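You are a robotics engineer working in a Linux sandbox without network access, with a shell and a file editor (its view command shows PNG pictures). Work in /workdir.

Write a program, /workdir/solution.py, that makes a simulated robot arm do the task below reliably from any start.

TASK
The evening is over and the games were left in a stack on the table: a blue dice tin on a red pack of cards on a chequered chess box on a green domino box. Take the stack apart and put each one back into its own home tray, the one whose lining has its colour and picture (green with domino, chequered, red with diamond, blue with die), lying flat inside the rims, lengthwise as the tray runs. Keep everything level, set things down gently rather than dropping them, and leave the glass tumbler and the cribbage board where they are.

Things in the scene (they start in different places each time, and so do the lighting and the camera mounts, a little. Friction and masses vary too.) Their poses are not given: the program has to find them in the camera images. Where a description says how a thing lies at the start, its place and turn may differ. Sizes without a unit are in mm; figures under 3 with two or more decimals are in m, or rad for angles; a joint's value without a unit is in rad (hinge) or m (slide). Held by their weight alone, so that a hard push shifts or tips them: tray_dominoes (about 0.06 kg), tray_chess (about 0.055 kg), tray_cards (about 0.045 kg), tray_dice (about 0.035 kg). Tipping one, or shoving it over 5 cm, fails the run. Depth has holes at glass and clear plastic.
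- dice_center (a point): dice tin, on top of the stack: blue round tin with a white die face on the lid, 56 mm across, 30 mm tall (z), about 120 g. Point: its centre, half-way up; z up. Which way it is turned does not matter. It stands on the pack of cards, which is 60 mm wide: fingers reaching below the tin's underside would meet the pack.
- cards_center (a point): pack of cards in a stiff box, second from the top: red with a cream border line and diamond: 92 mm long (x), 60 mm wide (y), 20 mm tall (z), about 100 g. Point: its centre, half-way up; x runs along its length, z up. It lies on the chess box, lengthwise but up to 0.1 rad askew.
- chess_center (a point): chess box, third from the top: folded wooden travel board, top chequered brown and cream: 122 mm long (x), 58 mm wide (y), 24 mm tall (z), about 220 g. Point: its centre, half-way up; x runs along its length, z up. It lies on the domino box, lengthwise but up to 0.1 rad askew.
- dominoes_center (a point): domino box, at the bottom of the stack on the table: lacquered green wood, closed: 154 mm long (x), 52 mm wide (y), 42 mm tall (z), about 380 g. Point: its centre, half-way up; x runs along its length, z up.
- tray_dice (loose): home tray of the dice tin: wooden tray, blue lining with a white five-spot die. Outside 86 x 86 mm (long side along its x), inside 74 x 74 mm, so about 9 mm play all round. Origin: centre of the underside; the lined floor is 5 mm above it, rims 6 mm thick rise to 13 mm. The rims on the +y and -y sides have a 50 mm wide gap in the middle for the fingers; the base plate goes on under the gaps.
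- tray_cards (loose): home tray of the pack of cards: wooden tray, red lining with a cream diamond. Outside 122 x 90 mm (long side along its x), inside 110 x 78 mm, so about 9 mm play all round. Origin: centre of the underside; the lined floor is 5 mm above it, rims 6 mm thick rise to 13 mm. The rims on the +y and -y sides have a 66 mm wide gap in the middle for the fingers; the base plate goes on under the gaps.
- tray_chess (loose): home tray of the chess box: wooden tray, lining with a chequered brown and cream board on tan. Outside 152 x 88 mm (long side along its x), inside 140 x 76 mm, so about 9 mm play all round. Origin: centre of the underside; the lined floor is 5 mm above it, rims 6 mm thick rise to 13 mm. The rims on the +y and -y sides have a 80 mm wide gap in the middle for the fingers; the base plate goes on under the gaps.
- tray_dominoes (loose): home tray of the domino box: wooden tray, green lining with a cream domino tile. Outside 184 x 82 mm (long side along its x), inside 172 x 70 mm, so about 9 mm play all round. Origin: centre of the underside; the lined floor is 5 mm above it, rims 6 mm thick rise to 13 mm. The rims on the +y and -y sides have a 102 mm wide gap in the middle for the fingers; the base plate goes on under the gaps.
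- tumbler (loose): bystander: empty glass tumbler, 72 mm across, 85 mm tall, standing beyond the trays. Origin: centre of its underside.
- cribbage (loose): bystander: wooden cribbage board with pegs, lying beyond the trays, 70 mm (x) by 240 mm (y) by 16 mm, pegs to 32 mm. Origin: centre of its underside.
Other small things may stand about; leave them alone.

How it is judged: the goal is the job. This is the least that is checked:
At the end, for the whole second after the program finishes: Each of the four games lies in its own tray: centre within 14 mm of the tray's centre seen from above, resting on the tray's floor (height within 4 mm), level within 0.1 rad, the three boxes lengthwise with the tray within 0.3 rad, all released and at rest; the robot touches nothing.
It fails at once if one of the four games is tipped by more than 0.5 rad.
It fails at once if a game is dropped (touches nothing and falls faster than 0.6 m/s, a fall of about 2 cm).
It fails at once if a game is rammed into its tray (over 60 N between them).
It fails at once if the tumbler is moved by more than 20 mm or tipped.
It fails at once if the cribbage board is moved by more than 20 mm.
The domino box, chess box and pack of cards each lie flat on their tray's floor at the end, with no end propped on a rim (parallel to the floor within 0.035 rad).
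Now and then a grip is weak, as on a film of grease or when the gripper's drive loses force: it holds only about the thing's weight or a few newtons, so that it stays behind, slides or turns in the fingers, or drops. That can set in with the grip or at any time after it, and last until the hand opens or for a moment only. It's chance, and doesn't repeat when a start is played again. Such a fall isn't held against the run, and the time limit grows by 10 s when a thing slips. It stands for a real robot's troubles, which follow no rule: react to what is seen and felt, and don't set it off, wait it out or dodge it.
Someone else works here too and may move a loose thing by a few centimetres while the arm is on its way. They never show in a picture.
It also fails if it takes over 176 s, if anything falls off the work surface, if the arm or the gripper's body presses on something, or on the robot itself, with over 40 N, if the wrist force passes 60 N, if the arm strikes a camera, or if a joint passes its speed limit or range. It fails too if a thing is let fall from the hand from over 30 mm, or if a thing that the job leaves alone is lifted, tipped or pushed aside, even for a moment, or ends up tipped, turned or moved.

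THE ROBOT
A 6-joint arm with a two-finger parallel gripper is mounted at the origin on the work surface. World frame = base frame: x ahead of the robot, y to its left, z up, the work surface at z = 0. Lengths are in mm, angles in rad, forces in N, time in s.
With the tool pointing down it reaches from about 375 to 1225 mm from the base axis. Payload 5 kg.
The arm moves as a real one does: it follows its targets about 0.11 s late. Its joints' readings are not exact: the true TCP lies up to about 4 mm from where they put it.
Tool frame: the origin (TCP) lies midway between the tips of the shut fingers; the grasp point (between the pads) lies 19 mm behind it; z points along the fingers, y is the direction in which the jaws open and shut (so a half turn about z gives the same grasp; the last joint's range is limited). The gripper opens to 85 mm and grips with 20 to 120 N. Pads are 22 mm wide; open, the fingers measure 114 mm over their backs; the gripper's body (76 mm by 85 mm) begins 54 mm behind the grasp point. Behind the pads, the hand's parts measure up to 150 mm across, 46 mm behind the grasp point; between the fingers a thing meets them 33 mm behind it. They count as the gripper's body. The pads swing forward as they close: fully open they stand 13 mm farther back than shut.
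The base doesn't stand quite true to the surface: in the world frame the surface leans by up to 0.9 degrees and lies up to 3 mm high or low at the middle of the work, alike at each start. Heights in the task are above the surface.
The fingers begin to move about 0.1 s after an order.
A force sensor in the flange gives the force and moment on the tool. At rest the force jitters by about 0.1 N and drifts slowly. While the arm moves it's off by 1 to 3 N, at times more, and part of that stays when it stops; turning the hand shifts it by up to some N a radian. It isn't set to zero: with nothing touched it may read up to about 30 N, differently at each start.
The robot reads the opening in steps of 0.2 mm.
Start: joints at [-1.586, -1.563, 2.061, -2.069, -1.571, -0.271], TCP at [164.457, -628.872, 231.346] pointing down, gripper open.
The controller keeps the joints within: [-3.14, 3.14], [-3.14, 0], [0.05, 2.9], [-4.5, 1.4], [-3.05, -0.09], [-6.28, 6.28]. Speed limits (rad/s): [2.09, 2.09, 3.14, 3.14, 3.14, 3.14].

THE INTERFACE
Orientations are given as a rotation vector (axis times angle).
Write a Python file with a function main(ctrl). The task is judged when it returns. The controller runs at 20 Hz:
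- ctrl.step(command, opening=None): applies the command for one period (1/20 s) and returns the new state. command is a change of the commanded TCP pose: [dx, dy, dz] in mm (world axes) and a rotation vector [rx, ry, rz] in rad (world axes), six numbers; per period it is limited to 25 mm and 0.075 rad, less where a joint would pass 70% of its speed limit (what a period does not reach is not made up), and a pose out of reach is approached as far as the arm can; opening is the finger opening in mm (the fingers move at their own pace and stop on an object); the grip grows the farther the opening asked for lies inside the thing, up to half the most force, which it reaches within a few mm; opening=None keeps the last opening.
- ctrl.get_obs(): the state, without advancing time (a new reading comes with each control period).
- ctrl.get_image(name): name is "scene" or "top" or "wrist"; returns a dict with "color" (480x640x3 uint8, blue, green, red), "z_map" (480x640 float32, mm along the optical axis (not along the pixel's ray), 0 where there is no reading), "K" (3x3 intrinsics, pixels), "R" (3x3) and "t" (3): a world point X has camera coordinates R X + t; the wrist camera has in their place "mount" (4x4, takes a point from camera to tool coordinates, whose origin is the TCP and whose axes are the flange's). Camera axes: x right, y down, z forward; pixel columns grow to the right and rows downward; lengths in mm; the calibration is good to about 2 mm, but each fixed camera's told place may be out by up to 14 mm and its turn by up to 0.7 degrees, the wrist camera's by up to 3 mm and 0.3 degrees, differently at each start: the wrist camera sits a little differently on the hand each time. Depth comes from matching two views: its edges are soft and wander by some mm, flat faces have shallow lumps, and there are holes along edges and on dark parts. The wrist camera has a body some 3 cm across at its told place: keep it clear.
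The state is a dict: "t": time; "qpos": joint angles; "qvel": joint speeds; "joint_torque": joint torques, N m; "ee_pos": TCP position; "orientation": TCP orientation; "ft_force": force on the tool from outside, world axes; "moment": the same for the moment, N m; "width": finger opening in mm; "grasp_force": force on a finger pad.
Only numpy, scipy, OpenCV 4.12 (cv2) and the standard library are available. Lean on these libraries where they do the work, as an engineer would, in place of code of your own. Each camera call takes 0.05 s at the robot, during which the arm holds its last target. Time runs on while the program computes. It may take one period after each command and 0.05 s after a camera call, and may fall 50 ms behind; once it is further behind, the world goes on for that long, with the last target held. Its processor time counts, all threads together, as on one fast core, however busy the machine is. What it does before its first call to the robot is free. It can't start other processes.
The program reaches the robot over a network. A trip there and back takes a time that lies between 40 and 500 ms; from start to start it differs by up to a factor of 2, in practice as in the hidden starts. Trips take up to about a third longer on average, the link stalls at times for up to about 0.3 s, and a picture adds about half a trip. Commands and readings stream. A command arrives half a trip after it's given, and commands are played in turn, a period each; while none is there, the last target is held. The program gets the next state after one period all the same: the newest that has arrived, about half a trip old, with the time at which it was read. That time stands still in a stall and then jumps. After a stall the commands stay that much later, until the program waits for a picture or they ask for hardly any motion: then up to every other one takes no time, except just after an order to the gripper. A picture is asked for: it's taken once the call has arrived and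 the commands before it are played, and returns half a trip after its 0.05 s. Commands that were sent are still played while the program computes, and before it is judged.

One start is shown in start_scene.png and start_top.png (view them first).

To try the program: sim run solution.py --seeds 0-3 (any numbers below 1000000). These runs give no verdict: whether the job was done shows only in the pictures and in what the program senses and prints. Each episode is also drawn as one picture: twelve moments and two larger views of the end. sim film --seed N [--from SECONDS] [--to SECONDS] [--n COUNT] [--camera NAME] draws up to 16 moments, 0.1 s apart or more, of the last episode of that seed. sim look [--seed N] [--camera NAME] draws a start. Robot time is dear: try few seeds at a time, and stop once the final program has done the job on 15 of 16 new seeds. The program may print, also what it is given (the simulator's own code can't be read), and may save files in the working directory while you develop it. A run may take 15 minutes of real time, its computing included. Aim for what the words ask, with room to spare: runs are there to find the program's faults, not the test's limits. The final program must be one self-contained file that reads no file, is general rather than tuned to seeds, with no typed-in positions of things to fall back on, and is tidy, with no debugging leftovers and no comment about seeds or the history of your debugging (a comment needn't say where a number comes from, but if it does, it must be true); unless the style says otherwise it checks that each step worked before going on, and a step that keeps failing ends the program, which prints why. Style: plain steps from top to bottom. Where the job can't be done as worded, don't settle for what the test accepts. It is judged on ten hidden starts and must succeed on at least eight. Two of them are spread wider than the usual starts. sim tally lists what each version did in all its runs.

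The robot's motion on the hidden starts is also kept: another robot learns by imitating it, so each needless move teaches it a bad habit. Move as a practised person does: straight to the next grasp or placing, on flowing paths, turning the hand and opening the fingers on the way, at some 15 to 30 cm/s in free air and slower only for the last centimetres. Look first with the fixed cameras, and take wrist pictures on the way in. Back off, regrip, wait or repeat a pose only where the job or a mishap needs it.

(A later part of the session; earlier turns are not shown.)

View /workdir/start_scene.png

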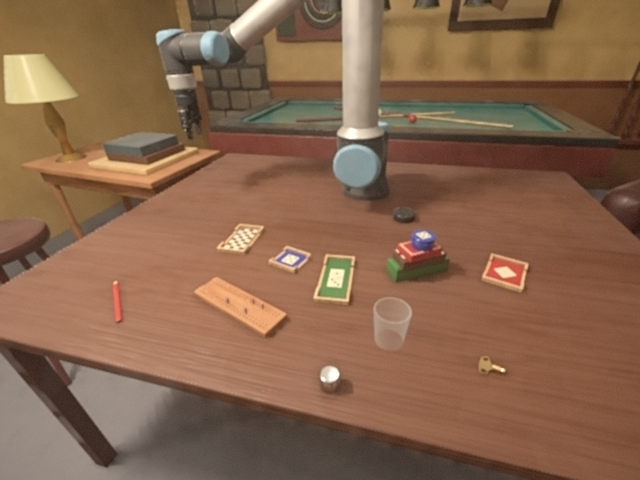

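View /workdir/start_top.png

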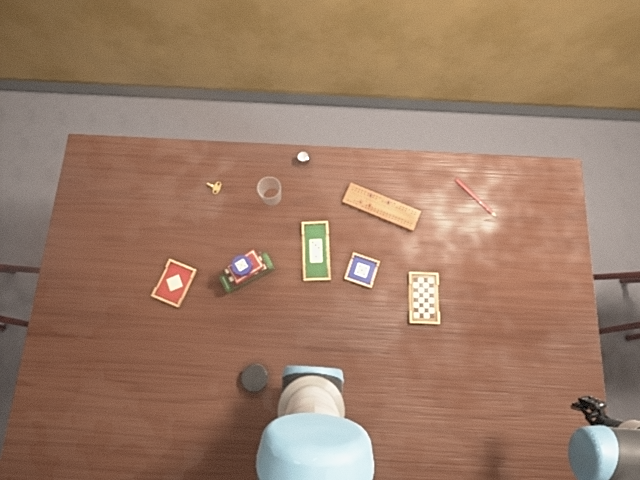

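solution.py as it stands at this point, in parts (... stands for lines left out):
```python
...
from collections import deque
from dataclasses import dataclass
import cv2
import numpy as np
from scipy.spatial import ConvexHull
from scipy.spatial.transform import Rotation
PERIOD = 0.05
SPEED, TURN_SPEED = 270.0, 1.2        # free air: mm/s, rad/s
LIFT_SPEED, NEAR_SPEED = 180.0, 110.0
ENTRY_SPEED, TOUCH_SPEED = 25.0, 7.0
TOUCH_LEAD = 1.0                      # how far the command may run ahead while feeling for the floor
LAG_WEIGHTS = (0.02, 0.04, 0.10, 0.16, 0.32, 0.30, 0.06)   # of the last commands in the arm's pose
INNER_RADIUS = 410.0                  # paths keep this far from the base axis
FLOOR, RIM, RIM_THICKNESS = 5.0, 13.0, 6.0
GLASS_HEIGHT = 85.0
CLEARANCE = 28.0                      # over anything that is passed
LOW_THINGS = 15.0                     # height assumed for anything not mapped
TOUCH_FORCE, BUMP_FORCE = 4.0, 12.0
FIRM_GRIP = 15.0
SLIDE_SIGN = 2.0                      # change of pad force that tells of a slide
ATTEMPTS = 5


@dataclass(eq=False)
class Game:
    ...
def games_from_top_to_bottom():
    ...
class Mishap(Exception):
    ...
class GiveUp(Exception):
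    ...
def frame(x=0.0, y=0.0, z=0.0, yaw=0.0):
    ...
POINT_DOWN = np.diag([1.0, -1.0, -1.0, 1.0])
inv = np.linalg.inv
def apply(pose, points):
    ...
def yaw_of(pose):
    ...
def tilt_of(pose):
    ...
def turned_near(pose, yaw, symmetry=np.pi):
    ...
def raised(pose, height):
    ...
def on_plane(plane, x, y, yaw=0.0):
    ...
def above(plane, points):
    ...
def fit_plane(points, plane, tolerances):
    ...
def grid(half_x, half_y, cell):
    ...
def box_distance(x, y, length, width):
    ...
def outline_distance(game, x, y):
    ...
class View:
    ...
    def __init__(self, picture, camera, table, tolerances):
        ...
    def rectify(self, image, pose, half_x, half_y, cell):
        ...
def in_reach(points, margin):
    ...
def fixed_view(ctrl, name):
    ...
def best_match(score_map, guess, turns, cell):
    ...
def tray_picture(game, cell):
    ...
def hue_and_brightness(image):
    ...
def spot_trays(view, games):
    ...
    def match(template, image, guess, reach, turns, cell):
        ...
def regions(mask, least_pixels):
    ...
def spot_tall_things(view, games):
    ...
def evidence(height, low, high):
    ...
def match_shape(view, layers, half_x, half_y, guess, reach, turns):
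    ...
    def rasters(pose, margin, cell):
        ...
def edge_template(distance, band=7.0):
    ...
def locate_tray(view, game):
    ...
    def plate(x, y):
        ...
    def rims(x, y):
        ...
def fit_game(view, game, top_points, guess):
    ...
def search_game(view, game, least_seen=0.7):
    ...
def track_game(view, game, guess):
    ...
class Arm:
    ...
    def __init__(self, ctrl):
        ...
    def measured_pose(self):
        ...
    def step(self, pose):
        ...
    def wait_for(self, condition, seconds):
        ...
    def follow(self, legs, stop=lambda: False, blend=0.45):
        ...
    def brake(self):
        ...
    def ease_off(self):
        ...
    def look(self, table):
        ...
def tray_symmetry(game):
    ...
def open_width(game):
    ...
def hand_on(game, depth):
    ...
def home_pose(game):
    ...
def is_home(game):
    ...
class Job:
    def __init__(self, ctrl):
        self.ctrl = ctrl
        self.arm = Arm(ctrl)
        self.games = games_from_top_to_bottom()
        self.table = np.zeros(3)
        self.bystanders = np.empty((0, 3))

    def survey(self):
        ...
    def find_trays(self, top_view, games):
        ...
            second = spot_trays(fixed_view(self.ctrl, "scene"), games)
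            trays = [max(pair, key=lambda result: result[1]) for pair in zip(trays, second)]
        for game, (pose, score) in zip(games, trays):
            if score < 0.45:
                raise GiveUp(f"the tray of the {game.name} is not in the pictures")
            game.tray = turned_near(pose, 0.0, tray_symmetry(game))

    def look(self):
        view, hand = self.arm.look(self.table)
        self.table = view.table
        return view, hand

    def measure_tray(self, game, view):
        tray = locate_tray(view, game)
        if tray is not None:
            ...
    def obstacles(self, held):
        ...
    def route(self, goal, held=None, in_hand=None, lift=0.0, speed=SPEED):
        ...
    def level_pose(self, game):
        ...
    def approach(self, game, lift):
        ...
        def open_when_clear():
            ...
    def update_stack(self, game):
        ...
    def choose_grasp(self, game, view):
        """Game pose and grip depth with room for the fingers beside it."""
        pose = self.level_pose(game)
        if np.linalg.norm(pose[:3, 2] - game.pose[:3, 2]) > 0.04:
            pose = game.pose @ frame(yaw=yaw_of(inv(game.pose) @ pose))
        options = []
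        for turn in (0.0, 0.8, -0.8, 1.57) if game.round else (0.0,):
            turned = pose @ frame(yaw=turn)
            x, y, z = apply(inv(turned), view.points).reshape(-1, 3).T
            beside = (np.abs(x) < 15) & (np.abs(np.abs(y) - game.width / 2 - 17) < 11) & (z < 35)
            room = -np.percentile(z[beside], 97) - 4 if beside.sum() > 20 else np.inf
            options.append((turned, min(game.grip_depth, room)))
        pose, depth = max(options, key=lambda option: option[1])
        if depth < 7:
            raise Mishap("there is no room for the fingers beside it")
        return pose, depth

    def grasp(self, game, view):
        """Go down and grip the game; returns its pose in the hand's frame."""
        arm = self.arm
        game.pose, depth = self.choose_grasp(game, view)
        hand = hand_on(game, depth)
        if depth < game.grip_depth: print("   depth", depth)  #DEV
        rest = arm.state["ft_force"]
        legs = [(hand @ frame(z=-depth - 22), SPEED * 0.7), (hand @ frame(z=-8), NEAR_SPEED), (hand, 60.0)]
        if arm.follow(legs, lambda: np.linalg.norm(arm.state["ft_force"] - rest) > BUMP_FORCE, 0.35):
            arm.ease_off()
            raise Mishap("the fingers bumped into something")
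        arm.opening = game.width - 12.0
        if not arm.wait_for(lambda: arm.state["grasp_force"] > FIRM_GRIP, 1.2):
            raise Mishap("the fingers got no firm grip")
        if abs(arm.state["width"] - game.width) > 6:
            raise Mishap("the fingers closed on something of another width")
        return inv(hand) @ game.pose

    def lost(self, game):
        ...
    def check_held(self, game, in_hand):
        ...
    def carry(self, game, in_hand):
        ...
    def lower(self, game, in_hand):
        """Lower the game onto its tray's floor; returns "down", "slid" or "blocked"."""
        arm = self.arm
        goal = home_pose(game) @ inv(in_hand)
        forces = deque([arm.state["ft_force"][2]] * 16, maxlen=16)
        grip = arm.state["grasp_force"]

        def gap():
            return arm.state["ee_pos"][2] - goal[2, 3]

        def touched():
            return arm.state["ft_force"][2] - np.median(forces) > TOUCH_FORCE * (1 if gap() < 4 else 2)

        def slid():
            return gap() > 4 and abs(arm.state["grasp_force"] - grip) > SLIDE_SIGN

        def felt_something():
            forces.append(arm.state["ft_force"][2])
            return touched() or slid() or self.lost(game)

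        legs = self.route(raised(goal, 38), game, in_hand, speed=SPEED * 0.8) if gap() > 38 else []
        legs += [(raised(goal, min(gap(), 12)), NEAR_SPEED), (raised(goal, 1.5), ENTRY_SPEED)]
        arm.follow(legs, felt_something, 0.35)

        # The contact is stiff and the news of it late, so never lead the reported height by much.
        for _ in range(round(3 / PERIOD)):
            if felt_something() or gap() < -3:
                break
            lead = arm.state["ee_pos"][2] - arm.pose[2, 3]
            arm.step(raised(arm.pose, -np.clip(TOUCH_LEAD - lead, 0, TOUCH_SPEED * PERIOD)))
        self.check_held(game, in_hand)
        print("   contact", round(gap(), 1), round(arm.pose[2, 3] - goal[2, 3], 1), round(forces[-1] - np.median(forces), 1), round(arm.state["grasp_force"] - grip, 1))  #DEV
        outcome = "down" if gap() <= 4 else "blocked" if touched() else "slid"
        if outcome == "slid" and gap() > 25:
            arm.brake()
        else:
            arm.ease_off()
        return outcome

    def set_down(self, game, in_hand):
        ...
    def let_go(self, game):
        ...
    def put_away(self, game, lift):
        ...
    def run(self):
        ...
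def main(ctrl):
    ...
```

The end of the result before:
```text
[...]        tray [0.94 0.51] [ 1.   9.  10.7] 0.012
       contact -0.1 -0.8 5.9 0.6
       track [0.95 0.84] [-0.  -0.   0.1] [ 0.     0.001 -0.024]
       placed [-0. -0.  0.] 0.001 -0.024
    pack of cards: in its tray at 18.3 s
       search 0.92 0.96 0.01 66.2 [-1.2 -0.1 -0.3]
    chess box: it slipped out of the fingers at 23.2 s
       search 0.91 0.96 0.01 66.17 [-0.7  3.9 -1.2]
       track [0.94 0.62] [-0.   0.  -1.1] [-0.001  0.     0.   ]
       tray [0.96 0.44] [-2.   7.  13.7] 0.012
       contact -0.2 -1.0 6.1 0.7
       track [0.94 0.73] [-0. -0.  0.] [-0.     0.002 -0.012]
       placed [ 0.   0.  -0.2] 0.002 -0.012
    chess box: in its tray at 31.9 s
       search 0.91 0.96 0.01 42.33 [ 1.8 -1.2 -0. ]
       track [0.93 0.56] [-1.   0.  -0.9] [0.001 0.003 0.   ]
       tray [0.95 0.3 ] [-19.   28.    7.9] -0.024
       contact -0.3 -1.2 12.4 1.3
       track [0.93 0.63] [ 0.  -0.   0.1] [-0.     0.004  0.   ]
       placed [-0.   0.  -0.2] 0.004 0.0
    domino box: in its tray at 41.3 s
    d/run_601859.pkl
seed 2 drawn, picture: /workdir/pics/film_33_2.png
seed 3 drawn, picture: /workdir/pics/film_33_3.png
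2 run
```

```bash
cd /workdir; python3 pl.py 3 21.6 24.6; bash dev.sh 7-14 | grep -v -e '^ *track \[0.9' -e '^ *search 0.9' -e drawn
```

View /workdir/m.png

```text
21.62 cmd 74.75 z 105.82 [-0.4 -0.4 -0.2] 81.9 0.0 82.0
21.67 cmd 69.32 z 97.80 [-0.4  0.1  0.1] 81.9 0.0 82.0
21.72 cmd 64.21 z 90.21 [ 0.1 -0.2  1.1] 81.9 0.0 82.0
21.77 cmd 59.68 z 83.40 [ 0.4 -0.  -0.1] 81.9 0.0 82.0
21.82 cmd 55.98 z 77.29 [-0.  -0.4  0.3] 81.9 0.0 82.0
21.87 cmd 53.30 z 71.70 [ 0.5 -0.5 -0.5] 81.9 0.0 82.0
21.92 cmd 51.68 z 66.49 [-0.4  0.3 -0.5] 81.9 0.0 82.0
21.97 cmd 50.92 z 61.81 [-0.3  0.8 -0.6] 81.9 0.0 82.0
22.02 cmd 50.72 z 57.87 [-0.2  0.5 -1.3] 81.9 0.0 82.0
22.07 cmd 50.71 z 54.85 [ 0.1  0.2 -1.5] 81.9 0.0 82.0
22.12 cmd 50.71 z 52.84 [-0.3 -1.1 -1.1] 81.9 0.0 46.0
22.17 cmd 50.71 z 51.60 [-0.2 -0.7 -1.1] 81.9 0.0 46.0
22.22 cmd 50.71 z 51.01 [-0.4 -0.4 -0.3] 81.9 0.0 46.0
22.25 cmd 50.71 z 50.83 [-0.2 -0.1 -0.2] 81.9 0.0 46.0
22.32 cmd 50.71 z 50.71 [ 0.1 -0.1 -0. ] 78.6 0.0 46.0
22.37 cmd 50.71 z 50.70 [ 0.1 -0.1 -0. ] 71.9 0.0 46.0
22.42 cmd 50.71 z 50.69 [-0.2 -0.2  0.2] 64.8 0.0 46.0
22.47 cmd 50.71 z 50.69 [3.5 3.2 8.9] 57.7 9.0 46.0
22.51 cmd 50.71 z 51.17 [-1.9  0.1  5.6] 56.4 64.2 46.0
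22.57 cmd 50.94 z 51.15 [-0.5  0.4  8.1] 56.4 64.4 46.0
22.61 cmd 52.00 z 51.16 [-0.5  0.2  7.9] 56.4 64.4 46.0
22.66 cmd 54.56 z 51.15 [ 0.5 -0.   3.6] 56.4 63.9 46.0
22.72 cmd 58.90 z 51.15 [1.2 0.1 3.2] 56.4 64.0 46.0
22.77 cmd 64.54 z 51.16 [ 0.1 -0.1 -3.2] 57.3 26.2 46.0
22.82 cmd 70.39 z 52.01 [-0.1 -0.2 -3.1] 57.5 22.2 46.0
22.87 cmd 75.24 z 54.15 [-0.   0.2 -4. ] 57.5 20.2 46.0
22.92 cmd 78.34 z 57.77 [-0.1  1.1 -2.6] 57.5 16.0 46.0
22.96 cmd 79.78 z 61.75 [ 0.2  0.4 -1.1] 57.3 7.6 46.0
23.02 cmd 80.14 z 67.94 [ 0.9  1.3 -1.2] 49.7 0.0 46.0
23.07 cmd 80.41 z 72.77 [-0.2  2.7 -1. ] 46.2 0.0 46.0
23.12 cmd 80.60 z 76.39 [-0.1  1.9 -0.2] 46.0 0.0 46.0
23.16 cmd 80.69 z 78.25 [ 0.5  0.6 -0.3] 46.0 0.0 46.0
23.22 cmd 80.69 z 79.67 [ 0.6 -0.8  0.3] 46.0 0.0 46.0
23.25 cmd 80.69 z 80.07 [ 0.3 -0.6 -0.4] 46.0 0.0 74.0
23.31 cmd 80.69 z 80.51 [ 1.1 -1.7 -0.1] 46.0 0.0 74.0
23.37 cmd 80.69 z 80.63 [ 0.1 -1.8 -0.3] 46.0 0.0 74.0
23.42 cmd 80.69 z 80.69 [-0.1 -0.6 -1. ] 46.0 0.0 74.0
23.47 cmd 80.69 z 80.70 [-0.2  0.2 -1.1] 49.5 0.0 74.0
23.51 cmd 80.69 z 80.70 [-0.3  0.2 -0.9] 55.5 0.0 74.0
23.57 cmd 80.69 z 80.70 [-0.1  0.5 -0.9] 63.9 0.0 74.0
23.62 cmd 80.92 z 80.70 [-0.2  0.4 -1. ] 71.0 0.0 74.0
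23.66 cmd 81.98 z 80.69 [-0.1  0.3 -0.8] 73.9 0.0 74.0
23.72 cmd 84.54 z 80.69 [-0.2  0.5 -1. ] 73.9 0.0 74.0
23.77 cmd 89.04 z 80.74 [-0.4  0.3 -1. ] 73.9 0.0 74.0
23.81 cmd 95.48 z 80.95 [-0.4  0.5 -1.2] 73.9 0.0 74.0
23.85 cmd 103.20 z 81.60 [-0.5  0.5 -1.3] 73.9 0.0 74.0
23.92 cmd 110.94 z 84.26 [-0.2  0.6 -1.4] 73.9 0.0 82.0
23.97 cmd 117.47 z 88.10 [-0.2 -0.2 -1.9] 73.9 0.0 82.0
24.02 cmd 122.13 z 93.63 [ 0.5  0.3 -1.5] 73.9 0.0 82.0
24.06 cmd 124.92 z 99.23 [ 0.   0.2 -1.7] 73.9 0.0 82.0
24.12 cmd 126.24 z 107.59 [-0.8 -0.8 -0.8] 77.5 0.0 82.0
24.16 cmd 126.71 z 113.14 [-0.5 -2.2 -0.2] 81.5 0.0 82.0
24.22 cmd 126.89 z 119.38 [ 0.3 -1.5  0.1] 81.9 0.0 82.0
24.27 cmd 127.00 z 122.99 [ 0.3 -0.5 -0.1] 81.9 0.0 82.0
24.31 cmd 127.05 z 124.81 [-0.1 -0.9 -0.9] 81.9 0.0 82.0
24.37 cmd 127.07 z 126.23 [ 0.4 -0.2 -0.3] 81.9 0.0 82.0
24.41 cmd 127.07 z 126.69 [-0.3  0.9 -0.3] 81.9 0.0 82.0
24.47 cmd 127.07 z 126.99 [-0.6  0.5 -0.3] 81.9 0.0 82.0
seed 7: ran (35.83 s, 0.77 s of it while the program computed)
  peaks (forces smoothed over 0.04 s; joint_speed as a share of its limit): {'wrist_N': 19.06, 'joint_speed': 0.5}
  printed:
       tray [0.95 0.62] [-1.  -2.  -0.4] 0.0
       contact 42.2 34.7 -0.1 -48.3
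    dice tin: slid on the way down at 8.4 s
       contact 0.8 -0.1 6.4 0.7
       placed [-0.  -0.   0.7] 0.007 0.0
    dice tin: in its tray at 10.5 s
       tray [0.95 0.59] [-4.   1.   8.7] -0.0
       contact 0.3 -0.6 6.5 0.7
       placed [-0.  -0.   0.3] 0.001 0.0
    pack of cards: in its tray at 19.1 s
       tray [0.96 0.48] [-2.  -0.   6.9] -0.012
       contact -0.1 -0.9 9.2 1.1
       placed [ 0.  0. -0.] 0.002 0.0
    chess box: in its tray at 26.3 s
       tray [0.96 0.39] [-3.  -0.   3.3] -0.012
       contact 0.9 0.0 12.2 1.5
       placed [-0. -0.  1.] 0.003 -0.012
    domino box: in its tray at 33.6 s
    d/run_658594.pkl
seed 8: ran (36.2 s, 0.46 s of it while the program computed)
  peaks (forces smoothed over 0.04 s; joint_speed as a share of its limit): {'wrist_N': 18.55, 'joint_speed': 0.44}; upsets: ['tray_dominoes was moved 16 mm at 5.1 s']
  printed:
       tray [0.94 0.58] [2. 5. 1.] -0.024
       contact 0.9 0.1 8.1 0.7
       placed [-0.  -1.   0.9] 0.008 0.0
    dice tin: in its tray at 9.1 s
       tray [0.95 0.39] [3.  6.  3.3] 0.024
       contact 1.0 0.2 5.5 0.7
       placed [-0. -0.  1.] 0.002 0.0
    pack of cards: in its tray at 18.3 s
       tray [0.95 0.43] [-0.   9.   6.9] -0.0
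       contact 0.8 0.0 10.8 1.2
       placed [-0.  -0.   0.9] 0.001 -0.012
    chess box: in its tray at 26.6 s
       tray [0.97 0.37] [ 7.  21.   5.2] 0.0
       contact 1.2 0.3 7.5 1.1
       placed [ 0.  -1.   1.1] 0.002 0.012
    domino box: in its tray at 34.0 s
    d/run_103609.pkl
seed 9: ran (36.09 s, 0.47 s of it while the program computed)
  peaks (forces smoothed over 0.04 s; joint_speed as a share of its limit): {'wrist_N': 19.86, 'joint_speed': 0.48}; upsets: ['tray_dominoes was moved 22 mm at 24.5 s']
  printed:
       tray [0.92 0.67] [-12.   -8.   11.5] 0.024
       contact -0.7 -1.6 8.0 0.6
       placed [ 0.   0.  -0.7] 0.008 0.0
    dice tin: in its tray at 9.8 s
       tray [0.97 0.47] [-12.   -5.    9.6] 0.012
       contact -0.8 -1.7 8.8 1.0
       placed [ 0.   0.  -0.7] 0.003 0.0
    pack of cards: in its tray at 17.8 s
       tray [0.94 0.45] [ -7.  -14.    3.6] 0.0
       contact 0.0 -0.7 6.4 0.7
       placed [ 0.  -0.   0.1] 0.002 -0.012
    chess box: in its tray at 26.0 s
       tray [0.93 0.34] [-35.6  -9.6   1.6] -0.022
       contact 0.2 -0.7 8.7 1.1
       placed [ 0.  -0.   0.2] 0.003 -0.024
    domino box: in its tray at 33.9 s
    d/run_104421.pkl
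seed 10: ran (41.68 s, 0.76 s of it while the program computed)
  peaks (forces smoothed over 0.04 s; joint_speed as a share of its limit): {'wrist_N': 17.68, 'joint_speed': 0.33}
  printed:
    dice tin: it slipped out of the fingers at 7.2 s
       tray [0.89 0.74] [-2.  -6.  -0.6] 0.012
       contact -0.3 -1.0 4.7 0.2
       placed [ 0.   0.  -0.5] 0.005 0.0
    dice tin: in its tray at 13.9 s
       tray [0.94 0.54] [-3.  -3.   9.9] 0.0
       contact -3.1 -3.9 0.1 0.0
       placed [-0.  -0.   0.1] 0.001 -0.012
    pack of cards: in its tray at 23.1 s
       tray [0.95 0.53] [ 3.  -2.   3.7] -0.012
       contact -0.4 -1.2 8.5 1.0
       placed [-0.   0.  -0.4] 0.001 0.0
    chess box: in its tray at 31.9 s
       tray [0.94 0.57] [-1.  -5.   5.9] 0.012
       contact -0.2 -1.1 10.8 1.3
       placed [ 0.   0.  -0.2] 0.003 -0.012
    domino box: in its tray at 39.5 s
    d/run_421302.pkl
seed 11: ran (41.51 s, 0.78 s of it while the program computed)
  peaks (forces smoothed over 0.04 s; joint_speed as a share of its limit): {'wrist_N': 18.09, 'joint_speed': 0.36}
  printed:
       tray [0.93 0.79] [15.  -3.   4.6] -0.0
       contact -0.8 -1.7 4.7 0.3
       placed [ 0.  -1.  -0.8] 0.006 0.0
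    dice tin: in its tray at 11.2 s
       tray [0.92 0.65] [12.  -6.   6.2] -0.024
       contact -0.5 -1.4 4.5 -0.4
       placed [ 0.   0.  -0.4] 0.001 -0.012
    pack of cards: in its tray at 19.7 s
       tray [0.94 0.56] [11. -3. 11.] 0.0
       contact -0.4 -1.2 6.0 0.7
       placed [-1.   0.  -0.4] 0.001 0.0
    chess box: in its tray at 30.0 s
       tray [0.96 0.44] [16.   4.   2.6] -0.0
       contact -0.2 -1.0 8.5 0.9
       placed [ 0.   1.  -0.2] 0.003 -0.012
    domino box: in its tray at 39.2 s
    d/run_385777.pkl
seed 12: ran (35.55 s, 0.46 s of it while the program computed)
  peaks (forces smoothed over 0.04 s; joint_speed as a share of its limit): {'wrist_N': 25.16, 'joint_speed': 0.33}
  printed:
       tray [0.92 0.76] [  6.  -11.   13.9] 0.0
       contact -0.3 -1.1 6.8 0.4
       placed [ 0.  -1.  -0.2] 0.005 0.0
    dice tin: in its tray at 10.5 s
       tray [0.95 0.47] [  3.  -12.    2.3] -0.0
       contact -0.0 -0.8 5.3 0.6
       placed [-0.  0. -0.] 0.0 -0.0
    pack of cards: in its tray at 18.9 s
       tray [0.94 0.48] [  2.  -14.    4.2] -0.012
       contact -0.1 -0.9 6.2 0.7
       placed [ 0.   1.  -0.1] 0.001 -0.012
    chess box: in its tray at 26.1 s
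       tray [0.94 0.57] [ 6.  -8.   9.7] -0.012
       contact -0.3 -1.1 23.5 2.8
       placed [ 1.  -0.  -0.2] 0.003 -0.012
    domino box: in its tray at 33.4 s
    d/run_255924.pkl
seed 13: ran (39.78 s, 1.0 s of it while the program computed)
  peaks (forces smoothed over 0.04 s; joint_speed as a share of its limit): {'wrist_N': 23.95, 'joint_speed': 0.45}; upsets: ['tray_dominoes was moved 32 mm at 34.5 s']
  printed:
       tray [0.93 0.58] [-13.  -17.    4.9] -0.024
       contact 0.6 -0.3 7.6 0.4
       placed [ 0.  -0.   0.7] 0.007 0.0
    dice tin: in its tray at 9.3 s
       tray [0.96 0.4 ] [-14.  -17.    3.4] 0.012
       contact 1.3 0.4 7.3 0.8
       placed [ 0.  -0.   1.4] 0.003 -0.0
    pack of cards: in its tray at 17.1 s
    chess box: it slipped out of the fingers at 21.5 s
       tray [0.94 0.36] [-19.  -15.    7.5] -0.012
       contact 0.6 -0.3 12.5 1.5
       placed [-0.  -0.   0.7] 0.002 -0.012
    chess box: in its tray at 28.9 s
       tray [0.94 0.43] [  9. -34.   1.] 0.012
       contact 0.7 -0.2 16.1 1.9
       placed [ 0.  -0.   0.8] 0.003 0.0
    domino box: in its tray at 37.6 s
    d/run_47464.pkl
seed 14: ran (38.73 s, 0.73 s of it while the program computed)
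  peaks (forces smoothed over 0.04 s; joint_speed as a share of its limit): {'wrist_N': 21.18, 'joint_speed': 0.53}
  printed:
       tray [0.91 0.72] [ 10.  -14.    3.3] -0.0
       contact -1.0 -1.9 7.2 0.4
       placed [-0.  -1.  -0.9] 0.005 0.0
    dice tin: in its tray at 10.5 s
       tray [0.87 0.66] [  2.  -13.    9.6] 0.0
       contact -1.2 -2.0 9.3 1.0
       placed [-0.   0.  -1.1] 0.001 -0.012
    pack of cards: in its tray at 19.1 s
       tray [0.92 0.56] [  8. -13.   9.] -0.012
       contact -0.8 -1.7 4.4 0.5
       placed [ 0.   1.  -0.9] 0.001 -0.024
    chess box: in its tray at 27.5 s
       search 0.89 0.96 0.02 42.07 [ 0.6 -0.9  0. ]
       tray [0.94 0.56] [ -5.  -13.   12.7] 0.0
       contact -0.8 -1.8 7.6 1.0
       placed [ 0.   1.  -0.8] 0.002 -0.024
    domino box: in its tray at 36.5 s
    d/run_132904.pkl
8 run
```

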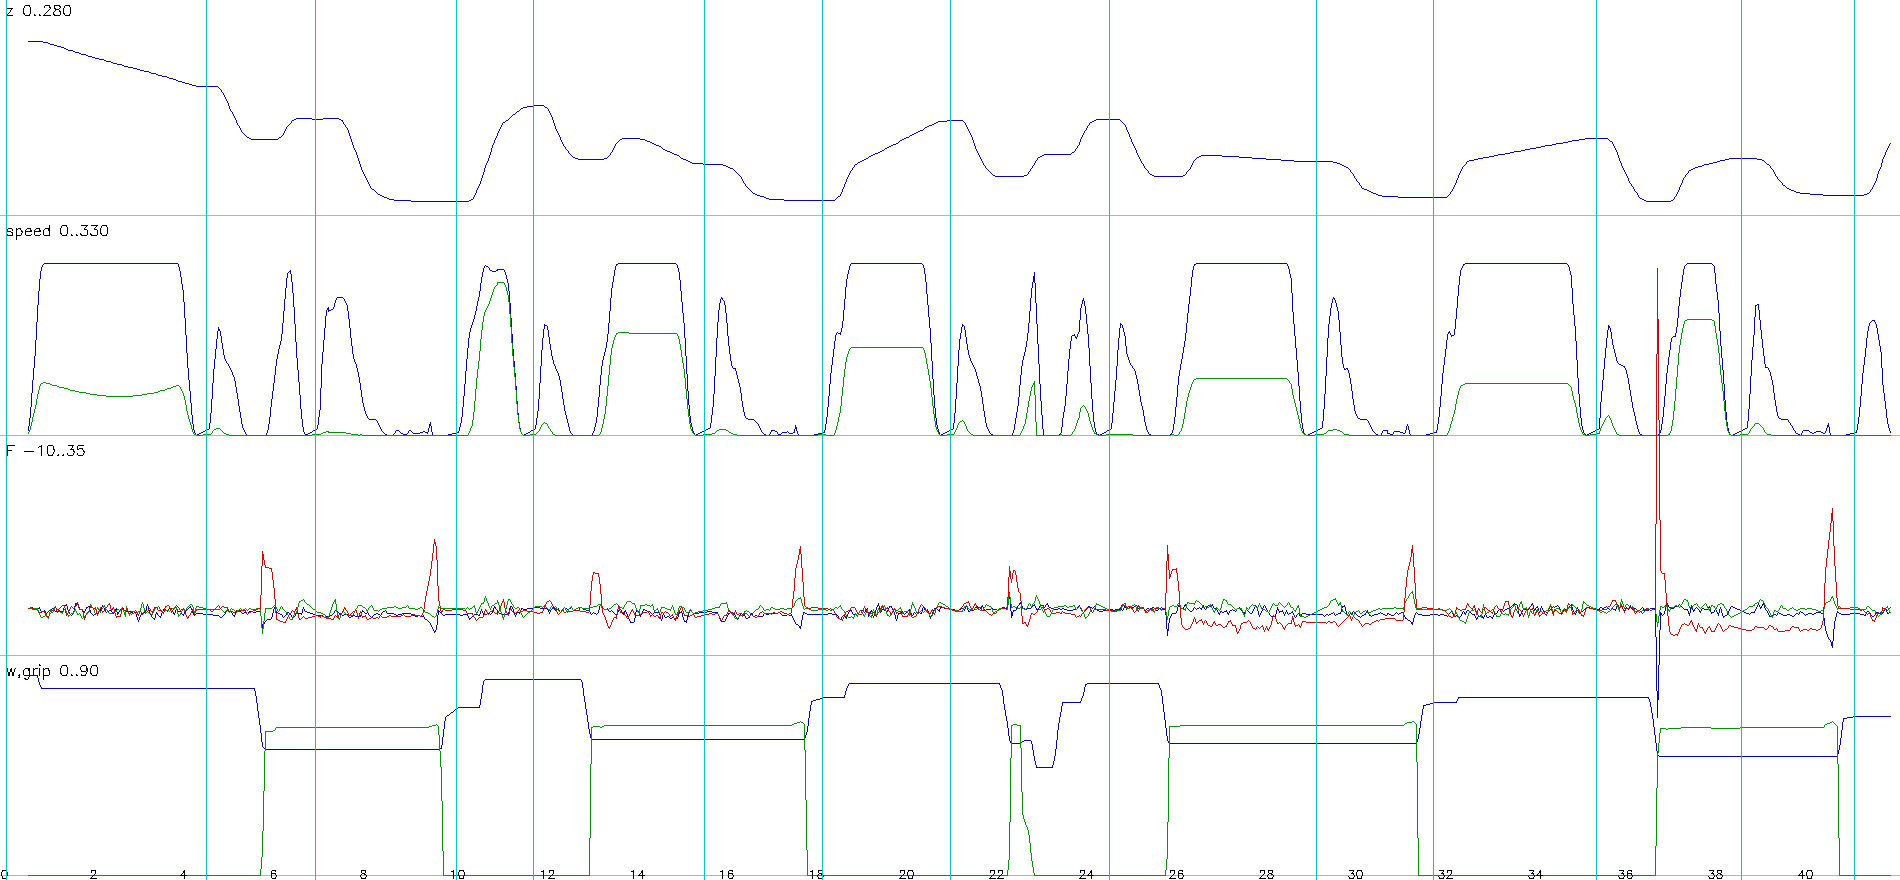

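```bash
cd /workdir; python3 - <<'E'
s=open('solution.py').read()
def rep(a,b):
    global s
    assert s.count(a)==1,a
    s=s.replace(a,b)
rep('''        arm.opening = game.width - 12.0
        if not arm.wait_for(lambda: arm.state["grasp_force"] > FIRM_GRIP, 1.2):''','''        for spare in (10, 5, 2.5, 0, -2.5, -12):     # slow down before the pads meet the game
            arm.opening = game.width + spare
            arm.step(arm.pose)
        if not arm.wait_for(lambda: arm.state["grasp_force"] > FIRM_GRIP, 1.2):''')
rep('FIRM_GRIP = 15.0','FIRM_GRIP = 45.0')
rep('(raised(goal, 1.5), ENTRY_SPEED)','(raised(goal, 0.7), ENTRY_SPEED)')
rep('''        grip = arm.state["grasp_force"]
''','''        grips = [self.grip_at_look]
''')
rep('''            return gap() > 4 and abs(arm.state["grasp_force"] - grip) > SLIDE_SIGN
''','''            """The grip has wavered and is firm again, so the game may hang lower than measured."""
            return gap() > 4 and grips[-1] > FIRM_GRIP and np.ptp(grips) > SLIDE_SIGN
''')
rep('''            forces.append(arm.state["ft_force"][2])
''','''            forces.append(arm.state["ft_force"][2])
            grips.append(arm.state["grasp_force"])
''')
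rep('round(arm.state["grasp_force"] - grip, 1)','round(arm.state["grasp_force"], 1)')
rep('''    def look(self):
''','''    def look(self):
        self.grip_at_look = self.arm.state["grasp_force"]
''')
rep('''        self.bystanders = np.empty((0, 3))
''','''        self.bystanders = np.empty((0, 3))
        self.grip_at_look = 0.0
''')
rep('''with room for the fingers beside it."""''','''that leave room for the fingers and the hand above them."""''')
rep('''            options.append((turned, min(game.grip_depth, room)))''','''            x, y, z = apply(inv(turned), self.obstacles(game)).T
            under_hand = ((np.abs(x) < 22) & (np.abs(y) < 78)) | ((np.abs(x) < 42) & (np.abs(y) < 46))
            headroom = 50 - z[under_hand].max(initial=-np.inf)
            options.append((turned, min(game.grip_depth, room, headroom)))''')
rep('(0.0, 0.8, -0.8, 1.57) if','(0.0, 0.5, -0.5, 1.0, -1.0, 1.57) if')
rep('there is no room for the fingers beside it','there is no room for the hand beside it')
open('src.py','w').write(s)
E
cat > dev.sh <<'E'
grep -v '#DEV' src.py > solution.py
cat src.py rec_tail.py > dev.py; sim run dev.py --seeds $1 > out.txt
awk '/^seed [0-9]+: /{s=$2;sub(":","",s)} /d\/run_/{system("mv "$1" d/r"s".pkl")}' out.txt
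grep -v -e '^ *track \[0.9.*\[[-0-2. ]*\] \[' -e '^ *search 0.9' -e drawn -e d/run -e printed: out.txt
E
bash dev.sh 15-22
```

```text
seed 15: ran (41.05 s, 0.87 s of it while the program computed)
  peaks (forces smoothed over 0.04 s; joint_speed as a share of its limit): {'wrist_N': 14.28, 'joint_speed': 0.44}
       track [0.9  0.85] [ 1.   3.  -0.9] [0.009 0.004 0.   ]
       tray [0.94 0.65] [ 2.  -7.   2.9] -0.0
       contact 0.1 -0.8 8.8 63.7
       placed [ 0.  0. -0.] 0.005 0.0
    dice tin: in its tray at 10.5 s
    pack of cards: it slipped out of the fingers at 15.0 s
       track [0.93 0.7 ] [ 1.   3.  -0.3] [0.002 0.001 0.   ]
       tray [0.93 0.65] [10.  -2.   9.7] -0.0
       contact -3.0 -3.8 0.3 24.3
       track [0.95 0.79] [-0.  -0.   3.1] [-0.     0.001 -0.012]
       placed [-0.  -0.   0.1] 0.001 -0.012
    pack of cards: in its tray at 23.0 s
       track [0.94 0.61] [ 1.   3.  -0.8] [-0.    -0.     0.012]
       tray [0.93 0.45] [ 1.  -7.   5.1] 0.012
       contact -0.0 -0.8 8.9 64.8
       placed [-1.  0.  0.] 0.001 -0.024
    chess box: in its tray at 30.8 s
       track [0.92 0.57] [ 1.   3.  -0.5] [0.006 0.003 0.   ]
       tray [0.93 0.56] [10.  -1.  13.4] -0.0
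       contact 0.0 -0.8 9.3 64.2
       placed [ 0.  0. -0.] 0.003 -0.012
    domino box: in its tray at 38.9 s
seed 16: ran (35.73 s, 0.75 s of it while the program computed)
  peaks (forces smoothed over 0.04 s; joint_speed as a share of its limit): {'wrist_N': 19.92, 'joint_speed': 0.43}; upsets: ['tray_dominoes was moved 20 mm at 2.5 s']
       tray [0.95 0.61] [11.1 10.  -0.8] 0.036
       contact 1.2 0.4 9.3 63.8
       placed [ 0.  -0.   1.2] 0.008 0.0
    dice tin: in its tray at 10.2 s
       search 0.83 0.48 0.02 16.31 [ 116.  -196.8  -67.5]
       track [0.97 0.79] [ 1.   1.1 -4.3] [-0.002  0.02   0.   ]
       tray [0.95 0.48] [15.   5.   1.6] 0.012
       contact 1.0 0.3 9.1 67.7
       placed [-0.  -0.   1.1] 0.002 -0.012
    pack of cards: in its tray at 17.6 s
       tray [0.95 0.52] [10.   6.   7.9] -0.012
       contact 0.6 -0.4 5.5 64.5
       placed [-0.  -0.   0.6] 0.001 -0.012
    chess box: in its tray at 24.9 s
       track [0.93 0.59] [1.  1.  0.5] [0.001 0.003 0.   ]
       tray [0.93 0.5 ] [30.  -3.  10.1] 0.024
       contact 0.9 0.4 9.7 64.3
       placed [-0.  -0.   0.9] 0.003 0.0
    domino box: in its tray at 33.5 s
seed 17: ran (36.83 s, 0.42 s of it while the program computed)
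  peaks (forces smoothed over 0.04 s; joint_speed as a share of its limit): {'wrist_N': 19.77, 'joint_speed': 0.38}
       track [0.9  0.84] [ 1.   1.  -0.7] [0.004 0.004 0.   ]
       tray [0.93 0.82] [ 22.  -12.    9.8] -0.012
       contact -0.6 -1.5 9.1 63.8
       placed [-0.  -1.  -0.6] 0.007 0.0
    dice tin: in its tray at 10.3 s
       track [0.96 0.75] [ 1.   1.1 -4.8] [-0.002 -0.042 -0.001]
       tray [0.92 0.51] [23.5 -7.7  1.3] -0.034
       contact 0.4 -0.5 7.7 64.8
       placed [ 0.  -0.   0.5] 0.002 0.0
    pack of cards: in its tray at 18.4 s
       track [0.94 0.6 ] [ 0.   0.  -0.5] [-0.    -0.001  0.012]
       tray [0.93 0.55] [ 19.  -15.    3.2] -0.012
       contact 0.5 -0.4 8.3 65.0
       placed [1.  1.  0.6] 0.0 -0.012
    chess box: in its tray at 26.2 s
       track [0.94 0.55] [ 0.   1.  -0.3] [ 0.001  0.003 -0.012]
       tray [0.94 0.59] [ 15.  -17.   12.3] -0.012
       contact -0.2 -1.1 10.3 64.1
       placed [ 0.   0.  -0.1] 0.003 0.012
    domino box: in its tray at 34.6 s
seed 18: ran (37.02 s, 0.68 s of it while the program computed)
  peaks (forces smoothed over 0.04 s; joint_speed as a share of its limit): {'wrist_N': 14.57, 'joint_speed': 0.46}; upsets: ['tray_dominoes was moved 35 mm at 12.2 s']
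       track [0.92 0.85] [ 1.   0.  -0.9] [0.    0.003 0.   ]
       tray [0.92 0.66] [ -5.  -10.    6.1] -0.012
       contact 0.0 -0.7 6.6 63.4
       placed [-0.  -0.   0.1] 0.005 0.0
    dice tin: in its tray at 9.2 s
       track [0.94 0.74] [-0.   0.  -0.6] [ 0.001  0.001 -0.012]
       tray [0.93 0.58] [ -0.  -13.    7.7] -0.012
       contact 0.4 -0.5 8.3 65.0
       placed [ 0.  -0.   0.5] 0.002 -0.0
    pack of cards: in its tray at 17.4 s
       track [0.94 0.63] [-1.  -0.  -0.7] [0.    0.    0.012]
       tray [0.96 0.39] [-5.  -9.   3.4] -0.024
       contact 0.2 -0.6 6.6 64.8
       placed [-0.  -0.   0.3] 0.001 -0.012
    chess box: in its tray at 26.0 s
       track [0.94 0.58] [ 0.   0.  -0.4] [-0.001  0.002 -0.012]
       tray [0.93 0.42] [29.   4.  12.8] 0.012
       contact 0.0 -0.8 7.1 63.7
       placed [-0. -0.  0.] 0.003 0.0
    domino box: in its tray at 34.8 s
seed 19: ran (36.38 s, 0.75 s of it while the program computed)
  peaks (forces smoothed over 0.04 s; joint_speed as a share of its limit): {'wrist_N': 15.65, 'joint_speed': 0.26}
       track [0.92 0.84] [ 0.   2.  -0.9] [0.009 0.006 0.   ]
       tray [0.93 0.61] [ -9.7 -10.3   1.2] -0.022
       contact 0.3 -0.6 9.2 63.9
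       placed [ 0.  -0.   0.2] 0.006 0.0
    dice tin: in its tray at 10.0 s
       track [0.93 0.71] [ 1.   2.  -0.9] [0.001 0.001 0.   ]
       tray [0.95 0.41] [-10.  -13.    3.9] -0.012
       contact 0.3 -0.5 8.0 65.0
       placed [ 0.  -0.   0.4] 0.001 -0.012
    pack of cards: in its tray at 19.6 s
       track [0.93 0.62] [-0.   1.  -0.7] [-0.     0.001  0.012]
       tray [0.93 0.41] [-13. -17.   8.] -0.012
       contact 0.2 -0.6 4.4 64.4
       placed [0.  1.  0.2] 0.001 -0.024
    chess box: in its tray at 27.3 s
       track [0.92 0.56] [-1.   2.  -0.4] [0.003 0.002 0.   ]
       tray [0.92 0.37] [-14.1 -16.1   6.3] -0.022
       contact 0.3 -0.5 9.3 64.1
       placed [ 0.  -0.   0.3] 0.003 -0.012
    domino box: in its tray at 34.2 s
seed 20: ran (36.48 s, 0.91 s of it while the program computed)
  peaks (forces smoothed over 0.04 s; joint_speed as a share of its limit): {'wrist_N': 18.91, 'joint_speed': 0.56}; upsets: ['tray_dominoes was moved 26 mm at 2.8 s']
       tray [0.92 0.65] [-1.   9.  12.7] -0.024
       contact -0.5 -1.4 6.0 63.4
       placed [ 0.   0.  -0.5] 0.008 0.0
    dice tin: in its tray at 9.2 s
       tray [0.93 0.43] [10.6  8.3  2.1] -0.034
       contact 0.1 -0.7 8.1 65.0
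       placed [-0.  -0.   0.2] 0.001 -0.012
    pack of cards: in its tray at 17.6 s
       tray [0.98 0.34] [ 4.  10.   4.4] -0.012
       contact -0.2 -1.1 8.2 64.7
       placed [ 0.   0.  -0.2] 0.001 -0.012
    chess box: in its tray at 26.5 s
       track [0.93 0.56] [ 0.   0.  -0.8] [0.001 0.002 0.012]
       tray [0.95 0.33] [-10.   31.   10.2] 0.012
       contact -0.3 -1.2 12.1 64.5
       placed [ 0.   0.  -0.3] 0.003 0.0
    domino box: in its tray at 34.1 s
seed 21: ran (36.41 s, 0.73 s of it while the program computed)
  peaks (forces smoothed over 0.04 s; joint_speed as a share of its limit): {'wrist_N': 18.36, 'joint_speed': 0.54}
       track [0.9  0.84] [-0.   1.  -0.5] [0.001 0.003 0.   ]
       tray [0.93 0.74] [ -7.7 -18.6  10.2] 0.034
       contact 0.0 -0.7 5.1 63.3
       placed [ 1. -1.  0.] 0.005 0.0
    dice tin: in its tray at 10.8 s
       track [0.94 0.68] [ 1.   0.  -0.4] [0. 0. 0.]
       tray [0.96 0.39] [-10. -10.  -1.] -0.012
       contact 0.8 0.0 4.2 64.7
       placed [ 0.  -0.   0.9] 0.001 -0.012
    pack of cards: in its tray at 18.9 s
       track [0.93 0.61] [ 0.   0.  -0.3] [0.    0.    0.012]
       tray [0.95 0.52] [ -9.  -14.    7.2] 0.024
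       contact -0.4 -1.2 7.9 64.9
       placed [ 0.   0.  -0.3] 0.002 -0.012
    chess box: in its tray at 26.5 s
       tray [0.96 0.55] [ -6.  -18.    9.2] 0.0
       contact -0.2 -1.1 12.9 64.7
       placed [-0.   0.  -0.2] 0.004 -0.012
    domino box: in its tray at 34.2 s
seed 22: ran (37.88 s, 0.82 s of it while the program computed)
  peaks (forces smoothed over 0.04 s; joint_speed as a share of its limit): {'wrist_N': 18.41, 'joint_speed': 0.28}
       track [0.91 0.85] [ 1.   0.  -0.7] [0.004 0.007 0.   ]
       tray [0.94 0.65] [ 5.   1.  -1.3] -0.024
       contact 0.4 -0.5 4.8 63.3
       placed [ 0.  -0.   0.3] 0.007 0.0
    dice tin: in its tray at 10.7 s
       track [0.95 0.68] [ 0.   0.  -0.5] [0.    0.001 0.   ]
       tray [0.95 0.42] [3.  0.  0.2] 0.024
       contact 0.4 -0.5 7.0 65.0
       placed [ 0.  -0.   0.4] 0.001 -0.012
    pack of cards: in its tray at 18.1 s
       track [0.93 0.61] [-0.   0.  -0.4] [ 0.001 -0.    -0.   ]
       tray [0.94 0.49] [ 6.   4.  10.5] -0.012
       contact -0.1 -1.0 9.2 65.1
       placed [ 0. -0.  0.] 0.001 -0.012
    chess box: in its tray at 26.6 s
       track [0.93 0.56] [-1.   0.  -0.4] [ 0.     0.003 -0.012]
       tray [0.95 0.49] [4.  0.  7.8] 0.012
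       contact -0.1 -0.9 11.0 64.4
       placed [ 0.   0.  -0.1] 0.003 0.0
    domino box: in its tray at 35.7 s
8 run
```

```bash
cd /workdir; cat > t2.py <<'E'
import os;os.environ['OPENBLAS_NUM_THREADS']='1'
import pickle,glob,numpy as np,cv2,solution as S
G=S.games_from_top_to_bottom();R=[];fit=S.fit_game
def spy(v,g,p,guess):
    r=fit(v,g,p,guess);R.append((g.name,round(S.above(v.table,r[0][:3,3])),round(r[1],2),round(r[2],2)));return r
S.fit_game=spy
for f in glob.glob('d/r[0-9]*.pkl'):
    L,P=pickle.load(open(f,'rb'))
    for n,im,i,o in P:
        if n!='wrist' or o['width']<75 or o['ee_pos'][2]<60:continue
        h=S.frame(*o['ee_pos']);h[:3,:3]=S.Rotation.from_rotvec(o['orientation']).as_matrix()
        v=S.View(im,h@im['mount'],np.array([0,-.014,5]),(4,3,2,1.5,1.5))
        for g in G:S.search_game(v,g)
ok={'dice tin':(116,30,35),'pack of cards':(86,20,25),'chess box':(66,24,29),'domino box':(42,47)}
for g in G:
    t=[r for r in R if r[0]==g.name and min(abs(r[1]-k) for k in ok[g.name])<2];w=[r for r in R if r[0]==g.name and r not in t]
    print(g.name,'plausible height',len(t),sorted([r[1:] for r in t if r[3]>.6],key=lambda r:r[1])[:8]);print('   other',sorted([r[1:] for r in w],key=lambda r:-r[1])[:8])
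E
python3 t2.py; python3 pl.py 15
```

View /workdir/m.png

```text
dice tin plausible height 26 [(115, np.float32(0.9), np.float32(0.95)), (116, np.float32(0.92), np.float32(0.95)), (117, np.float32(0.94), np.float32(0.95)), (116, np.float32(0.94), np.float32(0.95)), (116, np.float32(0.94), np.float32(0.96)), (116, np.float32(0.94), np.float32(0.94)), (116, np.float32(0.94), np.float32(0.95)), (116, np.float32(0.94), np.float32(0.94))]
   other [(87, np.float32(0.65), np.float32(0.62)), (86, np.float32(0.63), np.float32(0.62)), (86, np.float32(0.63), np.float32(0.58)), (86, np.float32(0.6), np.float32(0.65)), (86, np.float32(0.6), np.float32(0.49)), (86, np.float32(0.59), np.float32(0.61)), (86, np.float32(0.59), np.float32(0.6)), (87, np.float32(0.59), np.float32(0.61))]
pack of cards plausible height 40 [(87, np.float32(0.48), np.float32(0.75)), (86, np.float32(0.48), np.float32(0.73)), (86, np.float32(0.48), np.float32(0.75)), (86, np.float32(0.49), np.float32(0.73)), (86, np.float32(0.49), np.float32(0.73)), (87, np.float32(0.51), np.float32(0.71)), (86, np.float32(0.52), np.float32(0.73)), (86, np.float32(0.52), np.float32(0.73))]
   other [(16, np.float32(0.99), np.float32(0.42)), (16, np.float32(0.94), np.float32(0.52)), (16, np.float32(0.83), np.float32(0.48)), (16, np.float32(0.79), np.float32(0.58)), (16, np.float32(0.64), np.float32(0.36)), (16, np.float32(0.61), np.float32(0.83)), (16, np.float32(0.6), np.float32(0.89)), (16, np.float32(0.37), np.float32(0.59))]
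chess box plausible height 27 [(66, np.float32(0.9), np.float32(0.95)), (66, np.float32(0.9), np.float32(0.95)), (66, np.float32(0.91), np.float32(0.95)), (66, np.float32(0.91), np.float32(0.95)), (66, np.float32(0.91), np.float32(0.96)), (66, np.float32(0.92), np.float32(0.95)), (66, np.float32(0.92), np.float32(0.96)), (66, np.float32(0.93), np.float32(0.96))]
   other [(26, np.float32(0.97), np.float32(0.28)), (43, np.float32(0.81), np.float32(0.68)), (42, np.float32(0.72), np.float32(0.84)), (87, np.float32(0.7), np.float32(0.97)), (87, np.float32(0.69), np.float32(0.96)), (87, np.float32(0.69), np.float32(0.96)), (87, np.float32(0.69), np.float32(0.97)), (87, np.float32(0.69), np.float32(0.97))]
domino box plausible height 29 [(42, np.float32(0.89), np.float32(0.96)), (42, np.float32(0.91), np.float32(0.96)), (42, np.float32(0.91), np.float32(0.96)), (42, np.float32(0.91), np.float32(0.96)), (42, np.float32(0.91), np.float32(0.96)), (42, np.float32(0.91), np.float32(0.96)), (42, np.float32(0.92), np.float32(0.97)), (42, np.float32(0.92), np.float32(0.97))]
   other [(66, np.float32(0.68), np.float32(0.95)), (66, np.float32(0.68), np.float32(0.96)), (66, np.float32(0.68), np.float32(0.95)), (66, np.float32(0.67), np.float32(0.96)), (67, np.float32(0.66), np.float32(0.96)), (66, np.float32(0.66), np.float32(0.95)), (66, np.float32(0.66), np.float32(0.95)), (67, np.float32(0.66), np.float32(0.96))]
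```

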